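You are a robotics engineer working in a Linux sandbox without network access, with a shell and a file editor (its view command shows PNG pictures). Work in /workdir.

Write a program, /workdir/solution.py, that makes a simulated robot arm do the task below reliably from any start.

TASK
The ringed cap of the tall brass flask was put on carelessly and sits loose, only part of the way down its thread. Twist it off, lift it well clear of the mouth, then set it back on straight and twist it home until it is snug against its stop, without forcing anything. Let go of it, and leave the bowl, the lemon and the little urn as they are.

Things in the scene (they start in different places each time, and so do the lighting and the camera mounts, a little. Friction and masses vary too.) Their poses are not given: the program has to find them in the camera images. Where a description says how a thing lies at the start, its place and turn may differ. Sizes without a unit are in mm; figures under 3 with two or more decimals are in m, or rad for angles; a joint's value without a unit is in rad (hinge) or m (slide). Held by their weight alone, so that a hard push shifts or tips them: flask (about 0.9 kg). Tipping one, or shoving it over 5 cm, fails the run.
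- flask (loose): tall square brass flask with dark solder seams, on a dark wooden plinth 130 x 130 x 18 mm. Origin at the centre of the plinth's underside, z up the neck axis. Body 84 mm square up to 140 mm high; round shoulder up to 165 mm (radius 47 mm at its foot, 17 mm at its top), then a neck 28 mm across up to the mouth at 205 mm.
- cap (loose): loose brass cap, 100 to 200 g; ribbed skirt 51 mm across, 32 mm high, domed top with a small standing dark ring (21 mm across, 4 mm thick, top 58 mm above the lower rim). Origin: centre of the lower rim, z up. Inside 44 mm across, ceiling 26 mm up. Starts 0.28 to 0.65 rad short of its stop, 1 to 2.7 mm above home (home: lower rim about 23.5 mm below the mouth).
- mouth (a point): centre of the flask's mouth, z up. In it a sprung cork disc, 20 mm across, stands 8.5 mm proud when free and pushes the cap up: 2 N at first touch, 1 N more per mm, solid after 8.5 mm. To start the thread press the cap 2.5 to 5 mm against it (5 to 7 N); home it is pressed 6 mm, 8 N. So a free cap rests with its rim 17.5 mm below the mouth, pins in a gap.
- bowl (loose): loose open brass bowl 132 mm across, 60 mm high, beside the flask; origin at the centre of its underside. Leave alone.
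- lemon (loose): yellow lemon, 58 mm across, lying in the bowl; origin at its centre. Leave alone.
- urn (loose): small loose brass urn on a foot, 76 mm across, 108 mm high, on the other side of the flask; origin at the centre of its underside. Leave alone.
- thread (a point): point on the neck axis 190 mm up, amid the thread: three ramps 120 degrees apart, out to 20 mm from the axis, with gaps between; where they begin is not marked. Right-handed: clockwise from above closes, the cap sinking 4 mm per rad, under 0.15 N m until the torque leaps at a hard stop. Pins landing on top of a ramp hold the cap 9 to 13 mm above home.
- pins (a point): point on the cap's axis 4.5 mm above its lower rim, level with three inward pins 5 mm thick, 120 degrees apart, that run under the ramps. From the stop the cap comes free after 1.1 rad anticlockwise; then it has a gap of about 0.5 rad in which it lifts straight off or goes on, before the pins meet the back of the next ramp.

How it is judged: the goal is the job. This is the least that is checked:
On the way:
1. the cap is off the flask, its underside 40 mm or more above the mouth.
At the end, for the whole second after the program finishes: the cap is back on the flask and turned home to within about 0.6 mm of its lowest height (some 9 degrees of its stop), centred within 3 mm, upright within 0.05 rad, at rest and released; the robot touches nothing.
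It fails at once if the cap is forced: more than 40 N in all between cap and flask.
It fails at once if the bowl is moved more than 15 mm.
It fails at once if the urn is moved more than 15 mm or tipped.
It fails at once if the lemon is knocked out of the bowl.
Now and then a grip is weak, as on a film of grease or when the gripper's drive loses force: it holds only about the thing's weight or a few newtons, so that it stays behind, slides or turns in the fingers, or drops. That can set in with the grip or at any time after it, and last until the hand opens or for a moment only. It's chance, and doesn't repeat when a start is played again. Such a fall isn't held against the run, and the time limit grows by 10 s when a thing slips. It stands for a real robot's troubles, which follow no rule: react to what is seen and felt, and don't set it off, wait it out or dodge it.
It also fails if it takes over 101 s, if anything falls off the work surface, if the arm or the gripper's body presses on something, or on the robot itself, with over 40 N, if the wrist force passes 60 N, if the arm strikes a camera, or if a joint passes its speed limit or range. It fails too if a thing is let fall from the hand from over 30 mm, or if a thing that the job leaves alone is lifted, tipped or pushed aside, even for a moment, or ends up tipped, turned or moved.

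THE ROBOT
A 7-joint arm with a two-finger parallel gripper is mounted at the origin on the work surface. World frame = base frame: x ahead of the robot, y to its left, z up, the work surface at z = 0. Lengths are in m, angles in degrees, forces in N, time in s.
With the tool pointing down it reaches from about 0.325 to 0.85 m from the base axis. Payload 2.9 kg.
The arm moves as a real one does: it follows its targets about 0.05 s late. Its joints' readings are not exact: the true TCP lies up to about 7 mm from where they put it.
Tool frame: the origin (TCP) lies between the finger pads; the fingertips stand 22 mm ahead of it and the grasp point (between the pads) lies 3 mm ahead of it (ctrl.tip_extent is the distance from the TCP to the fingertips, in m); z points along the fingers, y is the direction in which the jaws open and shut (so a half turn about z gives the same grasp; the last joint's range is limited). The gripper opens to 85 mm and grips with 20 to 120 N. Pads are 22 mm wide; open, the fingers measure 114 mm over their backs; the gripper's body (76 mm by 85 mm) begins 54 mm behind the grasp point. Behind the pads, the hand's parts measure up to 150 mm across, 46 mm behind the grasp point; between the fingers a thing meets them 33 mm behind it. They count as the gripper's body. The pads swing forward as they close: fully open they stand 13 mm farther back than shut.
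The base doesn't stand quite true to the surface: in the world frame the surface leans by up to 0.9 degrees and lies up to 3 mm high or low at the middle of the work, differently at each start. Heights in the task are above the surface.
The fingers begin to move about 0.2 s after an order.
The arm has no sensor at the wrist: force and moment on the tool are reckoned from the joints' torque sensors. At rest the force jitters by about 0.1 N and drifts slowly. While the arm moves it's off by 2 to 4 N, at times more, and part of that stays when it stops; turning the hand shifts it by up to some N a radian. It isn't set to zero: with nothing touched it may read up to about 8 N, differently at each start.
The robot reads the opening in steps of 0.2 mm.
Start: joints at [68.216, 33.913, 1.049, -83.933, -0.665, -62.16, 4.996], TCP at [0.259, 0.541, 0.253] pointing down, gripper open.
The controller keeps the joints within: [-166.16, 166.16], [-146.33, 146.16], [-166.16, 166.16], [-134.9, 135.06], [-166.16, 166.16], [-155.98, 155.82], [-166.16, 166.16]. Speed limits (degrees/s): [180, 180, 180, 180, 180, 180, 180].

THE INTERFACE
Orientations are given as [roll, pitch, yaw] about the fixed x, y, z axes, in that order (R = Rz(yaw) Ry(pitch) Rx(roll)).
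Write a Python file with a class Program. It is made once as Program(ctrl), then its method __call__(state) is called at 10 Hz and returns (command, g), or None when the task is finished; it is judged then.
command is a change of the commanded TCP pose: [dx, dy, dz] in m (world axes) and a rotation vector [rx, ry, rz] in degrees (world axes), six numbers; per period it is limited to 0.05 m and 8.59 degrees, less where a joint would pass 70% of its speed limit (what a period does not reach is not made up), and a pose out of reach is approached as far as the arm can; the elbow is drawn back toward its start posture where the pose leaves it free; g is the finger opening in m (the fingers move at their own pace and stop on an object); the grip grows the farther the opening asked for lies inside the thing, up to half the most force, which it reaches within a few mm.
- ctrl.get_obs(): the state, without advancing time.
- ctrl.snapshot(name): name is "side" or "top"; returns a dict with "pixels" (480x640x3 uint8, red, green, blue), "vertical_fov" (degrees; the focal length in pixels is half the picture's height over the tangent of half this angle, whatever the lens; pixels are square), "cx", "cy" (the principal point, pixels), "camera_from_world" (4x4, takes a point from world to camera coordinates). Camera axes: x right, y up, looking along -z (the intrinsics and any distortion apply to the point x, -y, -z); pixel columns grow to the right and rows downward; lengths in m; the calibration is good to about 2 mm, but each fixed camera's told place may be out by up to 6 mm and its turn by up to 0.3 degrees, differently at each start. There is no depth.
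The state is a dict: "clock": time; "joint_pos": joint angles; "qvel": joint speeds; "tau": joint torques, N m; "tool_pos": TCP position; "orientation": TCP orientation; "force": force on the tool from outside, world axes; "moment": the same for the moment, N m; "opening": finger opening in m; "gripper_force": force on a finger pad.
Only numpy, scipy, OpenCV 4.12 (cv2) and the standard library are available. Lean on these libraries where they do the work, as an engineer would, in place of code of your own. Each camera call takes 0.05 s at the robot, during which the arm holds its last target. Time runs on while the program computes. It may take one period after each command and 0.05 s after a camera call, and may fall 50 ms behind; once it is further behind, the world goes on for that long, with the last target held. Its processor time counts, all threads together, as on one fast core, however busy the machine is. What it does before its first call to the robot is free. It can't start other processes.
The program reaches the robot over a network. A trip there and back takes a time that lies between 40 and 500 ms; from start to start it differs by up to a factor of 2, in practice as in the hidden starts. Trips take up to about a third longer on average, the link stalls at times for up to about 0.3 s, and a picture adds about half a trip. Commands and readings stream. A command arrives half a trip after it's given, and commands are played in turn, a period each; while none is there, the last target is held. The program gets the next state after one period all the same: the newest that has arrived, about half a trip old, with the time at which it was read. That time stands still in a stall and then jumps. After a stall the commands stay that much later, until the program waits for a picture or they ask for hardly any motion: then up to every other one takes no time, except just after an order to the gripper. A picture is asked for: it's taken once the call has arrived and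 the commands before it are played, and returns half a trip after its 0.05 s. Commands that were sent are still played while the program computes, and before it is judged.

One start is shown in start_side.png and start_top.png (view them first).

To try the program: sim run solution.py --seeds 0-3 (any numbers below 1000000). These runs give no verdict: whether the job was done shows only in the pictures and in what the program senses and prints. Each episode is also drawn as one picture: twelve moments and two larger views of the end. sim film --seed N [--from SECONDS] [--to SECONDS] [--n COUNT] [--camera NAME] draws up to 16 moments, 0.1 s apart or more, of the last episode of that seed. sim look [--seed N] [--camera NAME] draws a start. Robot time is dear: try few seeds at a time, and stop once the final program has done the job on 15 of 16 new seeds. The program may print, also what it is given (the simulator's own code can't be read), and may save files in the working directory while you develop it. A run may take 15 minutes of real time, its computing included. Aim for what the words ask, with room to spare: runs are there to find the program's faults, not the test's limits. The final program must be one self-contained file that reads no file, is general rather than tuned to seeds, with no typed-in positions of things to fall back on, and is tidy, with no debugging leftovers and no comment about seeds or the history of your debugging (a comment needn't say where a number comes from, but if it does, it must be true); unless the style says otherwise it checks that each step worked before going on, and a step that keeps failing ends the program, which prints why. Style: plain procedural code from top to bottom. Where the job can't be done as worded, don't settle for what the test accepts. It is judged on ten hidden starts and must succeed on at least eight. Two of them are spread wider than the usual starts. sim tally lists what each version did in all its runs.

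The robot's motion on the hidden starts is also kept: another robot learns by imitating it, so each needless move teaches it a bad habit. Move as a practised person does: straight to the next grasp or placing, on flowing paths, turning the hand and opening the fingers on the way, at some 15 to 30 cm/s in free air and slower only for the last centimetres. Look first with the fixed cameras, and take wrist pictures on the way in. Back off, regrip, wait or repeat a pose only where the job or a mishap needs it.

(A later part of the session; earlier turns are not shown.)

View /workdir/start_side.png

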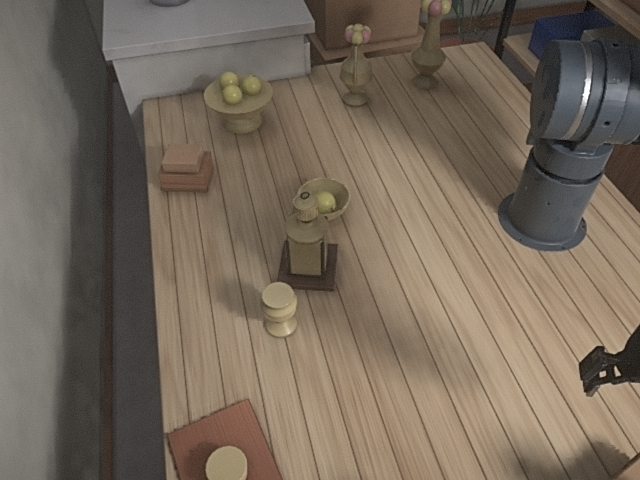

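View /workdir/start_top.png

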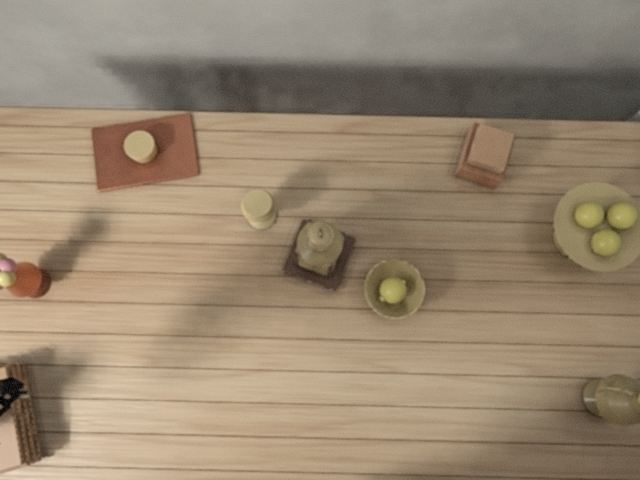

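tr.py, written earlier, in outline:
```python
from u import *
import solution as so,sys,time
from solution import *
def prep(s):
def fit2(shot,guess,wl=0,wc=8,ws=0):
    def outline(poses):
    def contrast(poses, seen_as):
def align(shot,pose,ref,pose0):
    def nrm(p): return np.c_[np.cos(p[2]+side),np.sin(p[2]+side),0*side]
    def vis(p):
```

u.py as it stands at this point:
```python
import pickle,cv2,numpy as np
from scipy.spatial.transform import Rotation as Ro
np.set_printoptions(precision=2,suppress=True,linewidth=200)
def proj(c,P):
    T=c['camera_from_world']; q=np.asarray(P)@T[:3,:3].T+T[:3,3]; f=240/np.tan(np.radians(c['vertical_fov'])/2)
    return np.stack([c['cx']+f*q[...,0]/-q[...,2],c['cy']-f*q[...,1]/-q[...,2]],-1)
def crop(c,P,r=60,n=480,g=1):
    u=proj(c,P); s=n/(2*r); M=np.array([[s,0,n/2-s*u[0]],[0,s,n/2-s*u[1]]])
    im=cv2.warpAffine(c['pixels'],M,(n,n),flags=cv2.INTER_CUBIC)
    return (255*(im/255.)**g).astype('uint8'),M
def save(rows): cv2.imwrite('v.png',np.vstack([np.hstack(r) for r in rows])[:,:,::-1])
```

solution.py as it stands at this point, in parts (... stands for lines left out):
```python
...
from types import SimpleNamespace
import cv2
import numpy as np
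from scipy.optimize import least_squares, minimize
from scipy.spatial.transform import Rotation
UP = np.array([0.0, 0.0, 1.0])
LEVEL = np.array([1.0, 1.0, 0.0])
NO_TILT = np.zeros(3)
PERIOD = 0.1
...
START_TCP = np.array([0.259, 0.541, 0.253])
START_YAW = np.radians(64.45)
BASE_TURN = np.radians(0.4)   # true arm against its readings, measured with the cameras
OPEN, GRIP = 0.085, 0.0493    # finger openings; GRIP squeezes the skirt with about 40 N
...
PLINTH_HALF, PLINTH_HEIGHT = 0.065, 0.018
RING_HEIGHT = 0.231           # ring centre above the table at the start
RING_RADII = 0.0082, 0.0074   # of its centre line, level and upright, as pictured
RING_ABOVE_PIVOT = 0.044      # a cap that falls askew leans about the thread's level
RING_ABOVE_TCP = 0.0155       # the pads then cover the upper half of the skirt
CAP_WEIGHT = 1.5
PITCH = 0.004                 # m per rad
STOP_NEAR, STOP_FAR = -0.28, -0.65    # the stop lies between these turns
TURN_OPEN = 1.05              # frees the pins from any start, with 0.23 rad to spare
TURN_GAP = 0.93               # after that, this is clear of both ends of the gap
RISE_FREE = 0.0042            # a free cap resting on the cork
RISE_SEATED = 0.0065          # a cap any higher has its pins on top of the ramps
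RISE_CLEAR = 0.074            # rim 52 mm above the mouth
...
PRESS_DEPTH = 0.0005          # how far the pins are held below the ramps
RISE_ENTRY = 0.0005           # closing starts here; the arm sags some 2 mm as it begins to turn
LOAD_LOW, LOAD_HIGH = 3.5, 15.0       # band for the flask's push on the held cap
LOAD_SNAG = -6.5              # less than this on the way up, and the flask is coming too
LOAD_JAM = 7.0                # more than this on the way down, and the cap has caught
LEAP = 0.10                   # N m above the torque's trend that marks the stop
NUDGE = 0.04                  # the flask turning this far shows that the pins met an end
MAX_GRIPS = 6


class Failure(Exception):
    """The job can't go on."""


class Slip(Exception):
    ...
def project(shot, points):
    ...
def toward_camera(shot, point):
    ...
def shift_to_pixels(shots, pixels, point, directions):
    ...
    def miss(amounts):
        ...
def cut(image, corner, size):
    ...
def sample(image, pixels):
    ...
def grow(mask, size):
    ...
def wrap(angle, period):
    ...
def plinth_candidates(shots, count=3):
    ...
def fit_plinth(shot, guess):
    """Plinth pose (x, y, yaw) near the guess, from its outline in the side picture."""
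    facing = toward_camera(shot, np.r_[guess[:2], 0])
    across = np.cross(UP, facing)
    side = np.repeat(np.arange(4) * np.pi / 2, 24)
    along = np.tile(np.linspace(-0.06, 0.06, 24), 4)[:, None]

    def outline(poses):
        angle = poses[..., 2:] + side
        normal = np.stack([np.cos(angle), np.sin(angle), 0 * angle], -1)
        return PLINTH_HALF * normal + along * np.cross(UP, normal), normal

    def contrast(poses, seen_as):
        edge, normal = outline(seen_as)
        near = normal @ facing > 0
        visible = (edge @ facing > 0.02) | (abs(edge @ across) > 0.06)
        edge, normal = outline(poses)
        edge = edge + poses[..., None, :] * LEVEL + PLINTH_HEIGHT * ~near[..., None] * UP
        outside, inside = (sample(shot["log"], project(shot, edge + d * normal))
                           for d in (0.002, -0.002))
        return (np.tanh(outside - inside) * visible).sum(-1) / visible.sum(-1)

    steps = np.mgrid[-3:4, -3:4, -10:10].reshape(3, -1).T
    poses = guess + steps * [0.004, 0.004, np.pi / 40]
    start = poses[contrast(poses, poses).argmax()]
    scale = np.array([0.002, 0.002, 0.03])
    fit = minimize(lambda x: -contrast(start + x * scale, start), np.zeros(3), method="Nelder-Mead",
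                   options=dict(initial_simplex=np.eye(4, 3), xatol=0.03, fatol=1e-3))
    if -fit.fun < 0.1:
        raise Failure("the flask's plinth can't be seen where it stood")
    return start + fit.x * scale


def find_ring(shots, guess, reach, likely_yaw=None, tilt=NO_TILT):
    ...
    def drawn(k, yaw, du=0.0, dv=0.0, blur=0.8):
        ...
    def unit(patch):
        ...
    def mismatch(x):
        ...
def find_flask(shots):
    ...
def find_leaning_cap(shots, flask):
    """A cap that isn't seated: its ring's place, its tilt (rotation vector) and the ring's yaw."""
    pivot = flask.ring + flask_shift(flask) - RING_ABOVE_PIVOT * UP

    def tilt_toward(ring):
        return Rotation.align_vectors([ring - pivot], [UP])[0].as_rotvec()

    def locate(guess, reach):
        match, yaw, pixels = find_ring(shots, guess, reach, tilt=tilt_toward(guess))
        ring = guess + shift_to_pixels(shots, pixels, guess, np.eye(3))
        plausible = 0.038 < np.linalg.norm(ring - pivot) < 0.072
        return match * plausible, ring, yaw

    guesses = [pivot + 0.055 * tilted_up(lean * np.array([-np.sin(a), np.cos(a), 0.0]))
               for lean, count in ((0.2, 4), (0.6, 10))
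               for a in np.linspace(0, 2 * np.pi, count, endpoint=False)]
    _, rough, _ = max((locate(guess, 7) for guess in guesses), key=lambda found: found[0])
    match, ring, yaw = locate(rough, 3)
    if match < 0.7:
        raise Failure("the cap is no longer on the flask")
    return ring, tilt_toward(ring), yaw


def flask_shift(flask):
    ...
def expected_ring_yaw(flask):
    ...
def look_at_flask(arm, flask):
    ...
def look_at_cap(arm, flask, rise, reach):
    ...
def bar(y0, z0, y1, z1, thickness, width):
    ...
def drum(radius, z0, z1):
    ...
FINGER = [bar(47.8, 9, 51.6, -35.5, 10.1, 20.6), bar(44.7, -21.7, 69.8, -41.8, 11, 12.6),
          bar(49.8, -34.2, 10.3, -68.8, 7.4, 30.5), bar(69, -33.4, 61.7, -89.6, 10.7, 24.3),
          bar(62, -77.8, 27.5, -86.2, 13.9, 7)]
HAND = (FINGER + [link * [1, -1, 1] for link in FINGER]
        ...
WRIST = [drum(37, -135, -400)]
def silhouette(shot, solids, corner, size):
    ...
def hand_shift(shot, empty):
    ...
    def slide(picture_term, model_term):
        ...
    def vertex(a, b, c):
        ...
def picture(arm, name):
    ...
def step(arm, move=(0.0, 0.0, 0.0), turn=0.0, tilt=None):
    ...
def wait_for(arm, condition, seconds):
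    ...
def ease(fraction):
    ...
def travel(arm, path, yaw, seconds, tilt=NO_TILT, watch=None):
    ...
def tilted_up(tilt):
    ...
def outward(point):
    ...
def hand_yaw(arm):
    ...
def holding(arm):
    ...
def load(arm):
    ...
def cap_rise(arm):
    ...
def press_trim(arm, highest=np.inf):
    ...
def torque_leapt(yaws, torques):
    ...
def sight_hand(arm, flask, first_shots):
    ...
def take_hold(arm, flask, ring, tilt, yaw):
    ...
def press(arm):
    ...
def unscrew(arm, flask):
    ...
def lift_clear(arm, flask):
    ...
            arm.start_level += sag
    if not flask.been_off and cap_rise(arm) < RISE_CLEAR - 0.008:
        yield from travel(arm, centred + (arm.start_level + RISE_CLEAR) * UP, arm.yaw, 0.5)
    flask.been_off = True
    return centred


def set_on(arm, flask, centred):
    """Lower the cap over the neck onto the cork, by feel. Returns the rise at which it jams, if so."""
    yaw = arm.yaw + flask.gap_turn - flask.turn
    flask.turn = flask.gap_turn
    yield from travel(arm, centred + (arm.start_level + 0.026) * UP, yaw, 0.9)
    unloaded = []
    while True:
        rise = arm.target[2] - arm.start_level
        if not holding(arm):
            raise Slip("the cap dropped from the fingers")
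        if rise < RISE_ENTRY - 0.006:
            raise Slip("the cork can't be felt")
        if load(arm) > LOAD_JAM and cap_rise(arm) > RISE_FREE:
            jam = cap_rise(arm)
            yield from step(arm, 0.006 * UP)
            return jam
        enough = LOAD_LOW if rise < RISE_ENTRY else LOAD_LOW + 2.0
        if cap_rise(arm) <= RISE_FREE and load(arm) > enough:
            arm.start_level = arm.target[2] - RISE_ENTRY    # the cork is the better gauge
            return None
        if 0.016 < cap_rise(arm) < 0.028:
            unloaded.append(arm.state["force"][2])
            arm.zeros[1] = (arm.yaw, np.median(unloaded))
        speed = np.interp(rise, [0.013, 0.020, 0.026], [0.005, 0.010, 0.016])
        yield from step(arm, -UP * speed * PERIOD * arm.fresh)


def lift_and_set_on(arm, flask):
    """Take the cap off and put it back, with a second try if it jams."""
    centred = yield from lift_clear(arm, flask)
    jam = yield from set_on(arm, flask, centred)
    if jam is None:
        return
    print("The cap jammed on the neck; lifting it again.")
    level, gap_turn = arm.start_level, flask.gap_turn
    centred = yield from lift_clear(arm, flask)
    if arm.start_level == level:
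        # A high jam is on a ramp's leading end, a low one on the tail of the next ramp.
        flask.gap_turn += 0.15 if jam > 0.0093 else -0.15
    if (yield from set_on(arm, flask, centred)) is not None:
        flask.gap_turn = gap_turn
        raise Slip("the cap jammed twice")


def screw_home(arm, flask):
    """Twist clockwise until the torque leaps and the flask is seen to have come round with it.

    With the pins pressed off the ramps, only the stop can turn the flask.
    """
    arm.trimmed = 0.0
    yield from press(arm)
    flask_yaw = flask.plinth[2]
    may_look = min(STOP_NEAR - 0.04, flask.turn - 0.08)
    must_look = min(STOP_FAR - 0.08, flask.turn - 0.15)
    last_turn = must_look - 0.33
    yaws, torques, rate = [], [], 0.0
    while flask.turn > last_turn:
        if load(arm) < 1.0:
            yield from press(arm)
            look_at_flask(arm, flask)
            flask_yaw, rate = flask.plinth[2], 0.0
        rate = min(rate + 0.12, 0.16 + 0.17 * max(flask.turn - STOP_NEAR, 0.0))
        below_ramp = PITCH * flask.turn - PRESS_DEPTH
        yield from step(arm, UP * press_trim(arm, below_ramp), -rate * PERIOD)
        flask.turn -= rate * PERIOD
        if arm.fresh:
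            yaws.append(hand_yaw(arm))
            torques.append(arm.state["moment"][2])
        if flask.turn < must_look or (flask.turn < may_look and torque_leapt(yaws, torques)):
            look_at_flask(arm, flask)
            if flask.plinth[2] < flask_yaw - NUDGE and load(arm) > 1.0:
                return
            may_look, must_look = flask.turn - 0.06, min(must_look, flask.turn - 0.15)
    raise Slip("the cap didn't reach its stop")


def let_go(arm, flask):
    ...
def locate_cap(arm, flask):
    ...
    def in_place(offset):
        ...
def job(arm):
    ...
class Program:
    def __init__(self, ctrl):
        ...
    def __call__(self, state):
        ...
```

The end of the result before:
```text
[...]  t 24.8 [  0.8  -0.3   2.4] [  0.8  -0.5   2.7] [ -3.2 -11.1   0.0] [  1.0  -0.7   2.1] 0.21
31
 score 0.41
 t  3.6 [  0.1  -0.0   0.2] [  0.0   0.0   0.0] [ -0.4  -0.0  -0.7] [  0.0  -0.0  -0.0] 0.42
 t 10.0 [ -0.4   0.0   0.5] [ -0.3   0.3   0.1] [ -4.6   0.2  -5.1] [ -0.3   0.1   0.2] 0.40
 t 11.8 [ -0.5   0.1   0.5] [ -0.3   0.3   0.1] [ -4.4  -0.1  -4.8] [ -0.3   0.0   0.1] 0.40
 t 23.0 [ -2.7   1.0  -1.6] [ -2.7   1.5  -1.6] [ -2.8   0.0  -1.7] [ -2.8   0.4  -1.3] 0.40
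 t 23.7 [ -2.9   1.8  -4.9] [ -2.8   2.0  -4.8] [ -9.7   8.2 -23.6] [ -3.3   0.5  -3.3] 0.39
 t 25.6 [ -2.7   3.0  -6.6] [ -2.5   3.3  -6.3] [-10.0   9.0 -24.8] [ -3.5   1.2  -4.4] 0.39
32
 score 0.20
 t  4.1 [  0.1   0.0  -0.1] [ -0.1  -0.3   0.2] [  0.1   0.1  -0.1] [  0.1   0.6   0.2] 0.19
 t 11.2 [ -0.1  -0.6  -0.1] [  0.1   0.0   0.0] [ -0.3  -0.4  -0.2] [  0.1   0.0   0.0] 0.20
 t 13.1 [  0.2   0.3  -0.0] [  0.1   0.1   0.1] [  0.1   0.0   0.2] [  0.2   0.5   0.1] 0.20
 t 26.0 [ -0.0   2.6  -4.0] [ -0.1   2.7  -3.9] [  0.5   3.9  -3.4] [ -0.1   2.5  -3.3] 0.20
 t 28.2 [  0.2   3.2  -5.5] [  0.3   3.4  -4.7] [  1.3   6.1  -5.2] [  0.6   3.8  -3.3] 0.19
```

```bash
cd /workdir && cat > tr2.py <<'E'
from tr import *
def neck(shot,axis):
    facing=toward_camera(shot,axis);across=np.cross(UP,facing)
    a=np.linspace(-np.pi/2,np.pi/2,15)[:,None];n=np.vstack([np.cos(a)*facing+np.sin(a)*across]+[[across]*5,[-across]*5])
    z=np.r_[[.166]*15,np.tile(np.linspace(.168,.18,5),2)][:,None]
    g=np.mgrid[-6:6.1:.25,-8:8.1:1].reshape(2,-1).T/1e3
    c=axis*LEVEL+(g@np.array([across,facing]))[:,None]+z*UP
    sc=np.tanh(8*(sample(shot['red'],project(shot,c+.012*n))-sample(shot['red'],project(shot,c+.016*n)))).mean(1)
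    return g[sc.argmax()]*1e3,sc.max()
np.set_printoptions(formatter={'float':'{:6.2f}'.format})
for f in (4,6,8,10,11,12,13,14,15,16,17,20,21,22,23,30,31,32,33,34,35,36,37):
    S,L=pickle.load(open('data/d%s.pkl'%f,'rb'))
    fl=so.find_flask([prep(S[0][1]),prep(S[1][1])]);s0=prep(S[1][1]);p0,sc=fit2(s0,fl.first_plinth)
    fa=toward_camera(s0,fl.ring);a=p0[2]+np.arange(4)*np.pi/2;n=np.c_[np.cos(a),np.sin(a),0*a];n=n[(n@fa).argmax()];t=np.cross(UP,n)*np.linspace(-.05,.05,20)[:,None]
    l=np.log(s0['pixels'].astype('f4')+8)
    col=lambda r,z:np.array([np.median(sample(np.ascontiguousarray(l[...,k]),project(s0,p0*LEVEL+r*n+t+z*UP))) for k in range(3)])
    d=col(.057,.018)-col(.078,0)
    out=[]
    for n_,s in S:
        if 'at' in s and .05<s['state']['tool_pos'][2]-fl.ring[2]+.0155<.095 and s['state']['opening']<.056:
            s=prep(s);p,_=fit2(s,p0);out.append(neck(s,fl.side_ring+(p-p0)*LEVEL));out.append(neck(s,fl.side_ring+(fit_plinth(s,p0)-fl.first_plinth)*LEVEL)[0][0])
    print(f,'sc %.2f'%sc,'lum %.2f rg %.3f bg %.3f'%(d[1],d[0]-d[1],d[2]-d[1]),*[('%s %.2f'%o if type(o)==tuple else '(old %.1f)'%o) for o in out])
E
python3 tr2.py
```

```text
4 sc 0.25 lum -0.57 rg 0.045 bg 0.031 [  0.50   6.00] 0.45 (old 0.2)
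6 sc 0.23 lum -0.62 rg 0.049 bg 0.042 [ -0.25   2.00] 0.46 (old -0.8)
8 sc 0.31 lum -0.60 rg 0.047 bg 0.045 [  1.25  -6.00] 0.39 (old 1.5)
10 sc 0.10 lum -0.45 rg 0.020 bg 0.058 [  1.25   8.00] 0.35 (old 1.0)
11 sc 0.17 lum -0.47 rg -0.003 bg 0.037 [  0.00   7.00] 0.42 (old 0.2)
12 sc 0.21 lum -0.50 rg 0.001 bg 0.061 [ -0.50   2.00] 0.48 (old -0.5) [ -0.75   1.00] 0.48 (old -1.0) [ -2.25   0.00] 0.44 (old -2.2)
13 sc 0.42 lum -0.52 rg 0.057 bg 0.066 [  1.25  -4.00] 0.44 (old 1.2) [  1.00  -4.00] 0.43 (old 0.8) [  0.50  -4.00] 0.45 (old 0.8) [  0.00  -5.00] 0.47 (old 0.2)
14 sc 0.28 lum -0.73 rg 0.069 bg 0.042 [ -0.75   1.00] 0.20 (old -0.8) [ -0.50  -1.00] 0.48 (old -0.5)
15 sc 0.45 lum -0.49 rg 0.120 bg 0.053 [ -4.00   5.00] 0.17 (old -3.8) [ -0.50   3.00] 0.44 (old -0.2)
16 sc 0.37 lum -0.94 rg 0.148 bg 0.089 [ -3.50   0.00] 0.35 (old -3.8) [ -2.75   2.00] 0.34 (old -2.0) [ -2.75   1.00] 0.38 (old -2.8)
17 sc 0.29 lum -0.63 rg 0.057 bg 0.051 [  0.00  -5.00] 0.44 (old 0.2) [  0.00  -5.00] 0.44 (old -0.2) [  0.75  -5.00] 0.44 (old 1.0)
20 sc 0.22 lum -1.07 rg 0.100 bg 0.082 [ -1.50   3.00] 0.51 (old -1.5)
21 sc 0.29 lum -0.92 rg 0.126 bg 0.137 [  0.50  -6.00] 0.50 (old 0.2)
22 sc 0.13 lum -0.28 rg 0.048 bg 0.071 [  0.25   2.00] 0.38 (old 0.2)
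23 sc 0.34 lum -0.66 rg 0.067 bg 0.071 [  0.75   0.00] 0.46 (old 0.0)
30 sc 0.32 lum -0.62 rg 0.103 bg 0.079 [ -2.75   1.00] 0.44 (old -2.8)
31 sc 0.41 lum -1.27 rg 0.111 bg 0.112 [ -1.50  -8.00] 0.41 (old -1.2)
32 sc 0.20 lum -0.73 rg 0.102 bg 0.113 [  0.25  -4.00] 0.42 (old 0.0)
33 sc 0.17 lum -0.46 rg 0.028 bg 0.049 [  1.50   5.00] 0.42 (old 1.8)
34 sc 0.18 lum -0.60 rg 0.036 bg 0.053 [  3.25   6.00] 0.47 (old 3.0)
35 sc 0.35 lum -0.64 rg 0.087 bg 0.057 [  1.00   5.00] 0.44 (old 0.5)
36 sc 0.35 lum -0.86 rg 0.136 bg 0.065 [  0.50  -4.00] 0.45 (old 0.8)
37 sc 0.25 lum -0.31 rg 0.033 bg 0.031 [  1.50  -1.00] 0.45 (old 3.8) [  1.75  -1.00] 0.45 (old 3.8)
```

```bash
cd /workdir && cat > tr3.py <<'E'
from tr import *
np.set_printoptions(formatter={'float':'{:5.1f}'.format})
def pr(s,b):
    s=prep(s);l=np.log(cv2.GaussianBlur(s['pixels'].astype('f4'),(0,0),.8)+8);s['red']=l[...,0]-l[...,1]+b*(l[...,2]-l[...,1]);return s
E=[]
for f in (4,6,8,10,11,12,13,14,15,16,17,20,21,22,23,30,31,32,33,34,35,36,37):
    S,L=pickle.load(open('data/d%s.pkl'%f,'rb'))
    g=next(plinth_candidates([prep(S[0][1]),prep(S[1][1])]));ss=[s for n,s in S if n=='side'];r=[];sc=[]
    for b,wl,wc in((0,1,0),(0,0,8),(.5,0,8),(1,0,8),(1,.15,8)):
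        (p,c),(q,_)=fit2(pr(ss[0],b),g,wl,wc),fit2(pr(ss[1],b),g,wl,wc);r.append((q-p)*[1e3,1e3,57.3]);sc.append(c)
        if f==37: print('   ',[(fit2(pr(s,b),g,wl,wc)[0]-p)*[1e3,1e3,57.3] for s in ss[2:5]])
    E.append(r);print(f,*r,np.round(sc,2).tolist())
print(np.round(np.sqrt(np.mean(np.square(E),0)),2).tolist())
E
python3 tr3.py
```

```text
4 [ -0.0   0.0  -0.2] [  0.2  -0.2  -0.1] [  0.5  -0.4  -0.5] [  0.2  -0.1  -0.5] [ -0.4  -0.3  -0.0] [0.23, 0.25, 0.21, 0.19, 0.22]
6 [  0.1   0.2   0.0] [  0.0   0.1   0.1] [ -0.2   0.0   0.4] [  0.1  -0.3   0.8] [  0.1  -0.5   0.8] [0.26, 0.23, 0.18, 0.16, 0.18]
8 [  0.1   0.2  -0.2] [  0.1   0.1  -0.3] [ -0.1  -0.1  -0.1] [  0.3  -0.2  -0.3] [  0.3  -0.1  -0.6] [0.28, 0.31, 0.23, 0.18, 0.2]
10 [ -0.3   0.2   0.3] [ -0.2   0.3   0.6] [  0.2   0.5  -0.3] [  4.3  11.7   2.9] [  0.7  -0.7  -0.2] [0.16, 0.1, 0.08, 0.09, 0.1]
11 [ -0.0  -0.1  -0.1] [  0.1  -0.1  -0.0] [  0.2  -0.1   0.1] [ -1.3   0.5   0.7] [ -0.4  -0.2   1.2] [0.23, 0.17, 0.12, 0.1, 0.12]
12 [ -0.0   0.1   0.1] [ -0.3   0.1  -0.0] [ -0.3   0.3  -0.2] [ -1.1   0.5  -0.9] [ -0.6   0.5  -0.6] [0.25, 0.21, 0.22, 0.24, 0.27]
13 [ -0.0  -0.2   0.0] [ -0.1  -0.1  -0.1] [ -0.2  -0.0  -0.0] [ -0.3   0.1  -0.1] [ -0.4  -0.1   0.0] [0.32, 0.42, 0.39, 0.37, 0.41]
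14 [  0.2  -0.1  -0.2] [  0.2   0.1  -0.3] [  0.1   0.1  -0.1] [ -0.3   0.2   0.6] [  0.1   0.0   0.2] [0.3, 0.28, 0.23, 0.23, 0.25]
15 [  0.2   0.3   0.1] [  0.3   0.3  -0.0] [  0.1   0.2   0.4] [  0.2  -0.1   0.2] [  0.2   0.1   0.1] [0.37, 0.45, 0.4, 0.38, 0.41]
16 [  0.1   0.5   0.0] [ -0.1   0.4  -0.3] [  0.1  -0.0  -0.3] [  0.2   0.4   0.1] [  0.2   0.3  -0.2] [0.26, 0.37, 0.35, 0.34, 0.37]
17 [  0.0   0.0  -0.0] [ -0.1  -0.2   0.2] [  0.1   0.1  -0.0] [  0.2   0.8  -0.1] [ -0.0   0.8   0.1] [0.25, 0.3, 0.29, 0.3, 0.33]
20 [  0.1  -0.3   0.1] [  0.0   0.1   0.2] [ -0.3  -0.4  -0.2] [ -0.3  -0.1   0.8] [ -0.2  -0.4   0.1] [0.28, 0.22, 0.2, 0.22, 0.24]
21 [ -0.3  -0.1  -0.1] [  0.1  -0.1   0.1] [ -0.2  -0.4   0.0] [ -0.1  -0.1  -0.2] [ -0.2   0.2   1.0] [0.28, 0.29, 0.26, 0.25, 0.28]
22 [  5.6  -3.0   8.6] [  0.4  -0.6   0.0] [  0.1  -0.0  -0.2] [  0.5   2.3  -1.8] [ -0.2   1.9  -3.7] [0.16, 0.13, 0.08, 0.11, 0.11]
23 [  0.0   0.1   0.0] [ -0.0  -0.2  -0.3] [  0.2  -0.3  -0.1] [ -0.1   0.0  -0.4] [  0.2  -0.1  -0.1] [0.31, 0.34, 0.33, 0.34, 0.37]
30 [ -0.1   0.2  -0.2] [  0.3   0.0  -0.2] [ -0.0  -0.0  -0.2] [  0.3   0.5  -0.4] [  0.4   0.1   0.7] [0.21, 0.32, 0.32, 0.33, 0.36]
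31 [ -0.0   0.1   0.0] [ -0.0   0.0   0.2] [  0.1  -0.1   0.2] [  0.5   0.7   0.1] [  0.9   0.5   0.1] [0.35, 0.4, 0.35, 0.32, 0.35]
32 [  0.0   0.3  -0.0] [ -0.0   0.0   0.0] [ -0.2   0.3  -0.1] [ -1.1  -0.3  -2.9] [ -0.8   0.1  -2.8] [0.2, 0.2, 0.17, 0.17, 0.19]
33 [ -0.0  -0.3   0.0] [ -0.0  -0.3  -0.1] [ -0.2   0.0  -0.0] [ -0.6   1.4   2.5] [ -0.3   1.4   2.1] [0.18, 0.17, 0.14, 0.15, 0.16]
34 [  1.1  -0.5   0.6] [  0.8  -0.7   0.1] [  0.6  -1.4  -0.5] [  0.2  -0.5  -0.9] [  0.2  -3.8  -0.9] [0.23, 0.19, 0.15, 0.16, 0.17]
35 [  0.0   0.3   0.0] [  0.2   0.2  -0.1] [ -0.0   0.1  -0.3] [  0.1   0.3  -0.3] [  0.3   0.3  -0.4] [0.29, 0.35, 0.31, 0.29, 0.32]
36 [  0.1  -0.0   0.1] [ -0.0   0.0   0.1] [ -0.0   0.2  -0.5] [ -0.1  -1.0   0.6] [ -0.1  -0.3  -0.2] [0.27, 0.35, 0.29, 0.24, 0.27]
    [array([  1.5,  -0.6,   0.5]), array([  4.7,   0.6,   3.1]), array([  4.5,   0.9,   2.6])]
    [array([  1.1,  -0.9,  -0.5]), array([  2.1,  -0.2,  -0.3]), array([  2.0,  -0.0,   0.2])]
    [array([  1.0,  -0.4,  -0.5]), array([  2.1,   0.1,  -0.1]), array([  2.1,  -0.1,  -0.1])]
    [array([  0.8,  -0.7,  -0.5]), array([  2.4,  -0.4,   0.3]), array([  2.1,  -0.2,  -0.3])]
    [array([  1.0,  -0.6,  -0.6]), array([  2.6,   0.1,   0.8]), array([  2.3,  -0.1,   0.1])]
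37 [  1.6  -0.6   0.6] [  0.9  -0.9  -0.5] [  0.9  -0.3  -0.4] [  0.9  -1.0  -0.4] [  1.2  -0.5  -0.1] [0.24, 0.25, 0.18, 0.18, 0.19]
[[1.25, 0.68, 1.8], [0.29, 0.32, 0.22], [0.3, 0.37, 0.28], [1.04, 2.54, 1.17], [0.46, 1.0, 1.17]]
```

```bash
cd /workdir && cat jam.txt drop2.txt; cat > jm.py <<'E'
from u import *
for f in (37,17,12,13,15,16,6,14):
    S,L=pickle.load(open('data/d%s.pkl'%f,'rb'))
    on=[i for i,x in enumerate(L) if 'set_on' in x[0]]
    segs=np.split(on,np.where(np.diff(on)>1)[0]+1)
    for s in segs:
        e=s[-1];w=range(e-6,min(e+8,len(L)));k=max(w,key=lambda i:L[i][4]);rise=(L[k][3]['tool_pos'][2]-L[e][5])*1e3
        if rise<4 or L[k][4]<7: continue
        b=lambda q:np.median([L[i][3][q] for i in range(e-11,e-4)],0);a=lambda q:np.mean([L[i][3][q] for i in range(k-1,k+1)],0)
        F=a('force')-b('force');M=a('moment')-b('moment')
        M2=M-np.cross([0,0,-.033],F)
        print(f,'t%.1f rise %.1f'%(L[k][3]['clock'],rise),F,M,'contact mm',np.array([-M2[1],M2[0]])/F[2]*1e3)
E
python3 jm.py; sed -i 's/((0,1,0),(0,0,8),(.5,0,8),(1,0,8),(1,.15,8))/((0,0,8),(0,.1,8),(0,.2,8),(0,.4,8))/' tr3.py; python3 tr3.py | egrep '^(22|10|37|34| |\[)'
```

```text
_so2=set_on;_n=[0]
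def set_on(arm,flask,c):
    _n[0]+=1
    if _n[0]==1:
        yield from travel(arm,arm.target,arm.yaw-0.42,0.8)
        j=yield from _so2(arm,flask,c)
        if j is not None: flask.turn-=0.0; yield from travel(arm,arm.target+0.02*UP,arm.yaw,0.5); yield from travel(arm,arm.target,arm.yaw+0.42,0.8); flask.gap_turn-=0.15*(1 if j>0.0093 else -1)
        return j
    return (yield from _so2(arm,flask,c+[0,0.004,0] if _n[0]==2 else c))
_d=[0];_lc=lift_clear
def lift_clear(arm,flask):
    c=yield from _lc(arm,flask)
    if not _d[0]:
        _d[0]=1;yield from travel(arm,arm.target+[0,.0035,0],arm.yaw,.5);yield from wait_for(arm,lambda:False,.5)
        arm.opening=.054;yield from wait_for(arm,lambda:False,.6);arm.opening=GRIP
        raise Slip('injected drop')
    return c
37 t14.7 rise 12.4 [-3.48  1.21 15.54] [ 0.25  1.06 -0.05] contact mm [-60.59  13.33]
37 t19.4 rise 12.7 [-4.3  -1.16 15.39] [-0.3   1.19  0.01] contact mm [-68.19 -17.08]
17 t25.4 rise 20.9 [-2.07  2.53 11.16] [0.54 0.81 0.07] contact mm [-66.79  40.86]
17 t30.8 rise 10.2 [-5.05  0.76 11.75] [-0.1   1.03  0.1 ] contact mm [-73.48 -10.42]
12 t22.5 rise 11.5 [-2.88  0.86 13.73] [-0.35  0.64 -0.15] contact mm [-39.42 -27.69]
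13 t26.2 rise 11.6 [-0.42  1.68  6.29] [0.15 0.15 0.06] contact mm [-22.34  15.66]
13 t31.0 rise 11.5 [-1.65 -1.2   6.66] [-0.22  0.51  0.04] contact mm [-68.36 -27.03]
13 t44.4 rise 9.6 [-2.88 -2.25  7.54] [-0.26  0.48 -0.03] contact mm [-50.99 -25.02]
16 t28.6 rise 7.0 [-4.91  2.66 19.49] [ 0.58  1.26 -0.07] contact mm [-56.11  25.2 ]
10 [ -0.2   0.3   0.6] [ -0.5   0.5   0.9] [ -0.6   0.4   0.9] [ -0.2   0.4   0.4] [0.1, 0.12, 0.14, 0.17]
22 [  0.4  -0.6   0.0] [  0.7  -1.1   0.3] [  0.8  -0.7   0.0] [  0.8  -0.7   0.1] [0.13, 0.14, 0.16, 0.19]
34 [  0.8  -0.7   0.1] [  0.9  -0.6   0.1] [  0.6  -0.6   0.4] [  0.8  -0.5   0.4] [0.19, 0.21, 0.23, 0.27]
    [array([  1.1,  -0.9,  -0.5]), array([  2.1,  -0.2,  -0.3]), array([  2.0,  -0.0,   0.2])]
    [array([  1.0,  -1.0,  -0.4]), array([  2.2,  -0.2,   0.0]), array([  2.0,  -0.2,   0.2])]
    [array([  1.0,  -0.9,  -0.4]), array([  2.2,  -0.3,   0.0]), array([  2.1,  -0.3,   0.1])]
    [array([  1.1,  -0.8,  -0.2]), array([  2.2,  -0.3,   0.1]), array([  2.1,  -0.1,   0.2])]
37 [  0.9  -0.9  -0.5] [  0.9  -0.9  -0.4] [  0.8  -1.2  -0.5] [  1.1  -0.7  -0.2] [0.25, 0.27, 0.29, 0.34]
[[0.29, 0.32, 0.22], [0.35, 0.38, 0.25], [0.31, 0.36, 0.27], [0.37, 0.3, 0.19]]
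```

```bash
cd /workdir && cp solution.py v_prev.py && python3 - <<'E'
s=open('solution.py').read()
def rep(a,b):
    global s
    assert s.count(a)==1,a
    s=s.replace(a,b)
rep("""        outside, inside = (sample(shot["log"], project(shot, edge + d * normal))
                           for d in (0.002, -0.002))
        return (np.tanh(outside - inside) * visible)""","""        outside, inside = (sample(dark_red, project(shot, edge + d * normal)) for d in (0.002, -0.002))
        return (np.tanh(inside - outside) * visible)""")
rep('''    """Plinth pose (x, y, yaw) near the guess, from its outline in the side picture."""
''','''    """Plinth pose (x, y, yaw) near the guess, from its outline in the side picture.

    Shadows are as dark as the plinth but not as red, so the outline goes mostly by colour.
    """
    red, green, _ = cv2.split(cv2.GaussianBlur(shot["pixels"].astype(np.float32), (0, 0), 0.8) + 8)
    dark_red = 8 * np.log(red / green) - 0.3 * shot["log"]
''')
rep("if -fit.fun < 0.1:","if -fit.fun < 0.06:")
rep("""        plausible = 0.038 < np.linalg.norm(ring - pivot) < 0.072
        return match * plausible, ring, yaw
""","""        disagreement = max(np.linalg.norm(project(s, ring) - p) for s, p in zip(shots, pixels))
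        plausible = 0.038 < np.linalg.norm(ring - pivot) < 0.066 and disagreement < 4
        return match * plausible, ring, yaw
""")
rep("((0.2, 4), (0.6, 10))","((0.2, 4), (0.7, 12))")
i=s.index("def lift_and_set_on");j=s.index("def screw_home")
s=s[:i]+'''def lift_and_set_on(arm, flask):
    """Take the cap off and put it back. If it jams, look again and feel around for the way in."""
    centred = yield from lift_clear(arm, flask)
    jam = yield from set_on(arm, flask, centred, flask.gap_turn)
    if jam is None:
        return
    print("The cap jammed on the neck; lifting it again.")
    level = arm.start_level
    centred = yield from lift_clear(arm, flask)
    # A high jam is on a ramp's leading end, a low one on the tail of the next ramp;
    # or the cap is off centre and its rim has landed on a ramp.
    twist = 0.15 if jam > 0.0093 else -0.15
    tries = [(0, 0, twist if arm.start_level == level else 0.0), (-1, 0, 0.0), (1, 0, 0.0),
             (0, -1, 0.0), (0, 1, 0.0), (0, 0, -1.5 * twist)]
    for x, y, twist in tries:
        place = centred + SEARCH_STEP * np.array([x, y, 0])
        if (yield from set_on(arm, flask, place, flask.gap_turn + twist)) is None:
            flask.gap_turn += twist
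            return
    raise Slip("the cap keeps jamming")


'''+s[j:]
rep('''def set_on(arm, flask, centred):
    """Lower the cap over the neck onto the cork, by feel. Returns the rise at which it jams, if so."""
    yaw = arm.yaw + flask.gap_turn - flask.turn
    flask.turn = flask.gap_turn
''','''def set_on(arm, flask, centred, turn):
    """Lower the cap over the neck onto the cork, by feel. Returns the rise at which it jams, if so."""
    yaw = arm.yaw + turn - flask.turn
    flask.turn = turn
''')
rep("MAX_GRIPS = 6\n","SEARCH_STEP = 0.0022          # sideways, between tries at a cap that jams\nMAX_GRIPS = 6\n")
open('solution.py','w').write(s)
w=open('wrap.txt').read().replace("def set_on(arm,flask,c):","def set_on(arm,flask,c,t):").replace("_so(arm,flask,c)","_so(arm,flask,c,t)");open('wrap.txt','w').write(w)
E
cat > ln.py <<'E'
from tr import *
import v_prev
np.set_printoptions(formatter={'float':'{:5.1f}'.format})
for f in (13,14,15,16,17,37):
    S,L=pickle.load(open('data/d%s.pkl'%f,'rb'))
    fl=so.find_flask([prep(S[0][1]),prep(S[1][1])])
    for i,(n,s) in list(enumerate(S))[4:12]:
        if n=='side': fl.plinth=fit_plinth(prep(s),fl.plinth)
        if n=='top':
            sh=[prep(s),prep(S[i-1][1])]
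            for m in (v_prev,so):
                t=time.time()
                try:
                    r,tl,y=m.find_leaning_cap(sh,fl);mt,_,px=find_ring(sh,r,3,tilt=tl);print(f,m.__name__,(r-fl.ring-flask_shift(fl))*1e3,np.degrees(tl),'%.2f'%mt,[round(np.linalg.norm(project(a,r)-p),1) for a,p in zip(sh,px)],'%.1fs'%(time.time()-t))
                except Exception as e: print(f,m.__name__,e)
E
python3 ln.py
```

```text
13 v_prev [  0.1  25.6  -1.5] [-31.1   0.1   0.0] 0.95 [np.float64(1.5), np.float64(1.4)] 1.8s
13 solution [  0.1  25.6  -1.5] [-31.1   0.1   0.0] 0.95 [np.float64(1.5), np.float64(1.4)] 2.0s
16 v_prev [ -8.6  14.9   2.6] [-17.6 -10.1   0.0] 0.94 [np.float64(1.9), np.float64(2.0)] 1.6s
16 solution [ -8.6  14.9   2.6] [-17.6 -10.1   0.0] 0.94 [np.float64(1.9), np.float64(2.0)] 1.9s
17 v_prev [ -3.2  28.0  -5.5] [-35.9  -4.1   0.0] 0.95 [np.float64(2.2), np.float64(2.3)] 1.7s
17 solution [ -3.2  28.0  -5.6] [-36.0  -4.1   0.0] 0.95 [np.float64(2.2), np.float64(2.3)] 1.9s
37 v_prev [ 11.3   4.4  24.8] [ -3.6   9.3   0.0] 0.82 [np.float64(4.1), np.float64(4.3)] 2.0s
37 solution [ 25.0  -0.4  -5.4] [  0.5  33.0   0.0] 0.76 [np.float64(0.4), np.float64(0.3)] 2.1s
```

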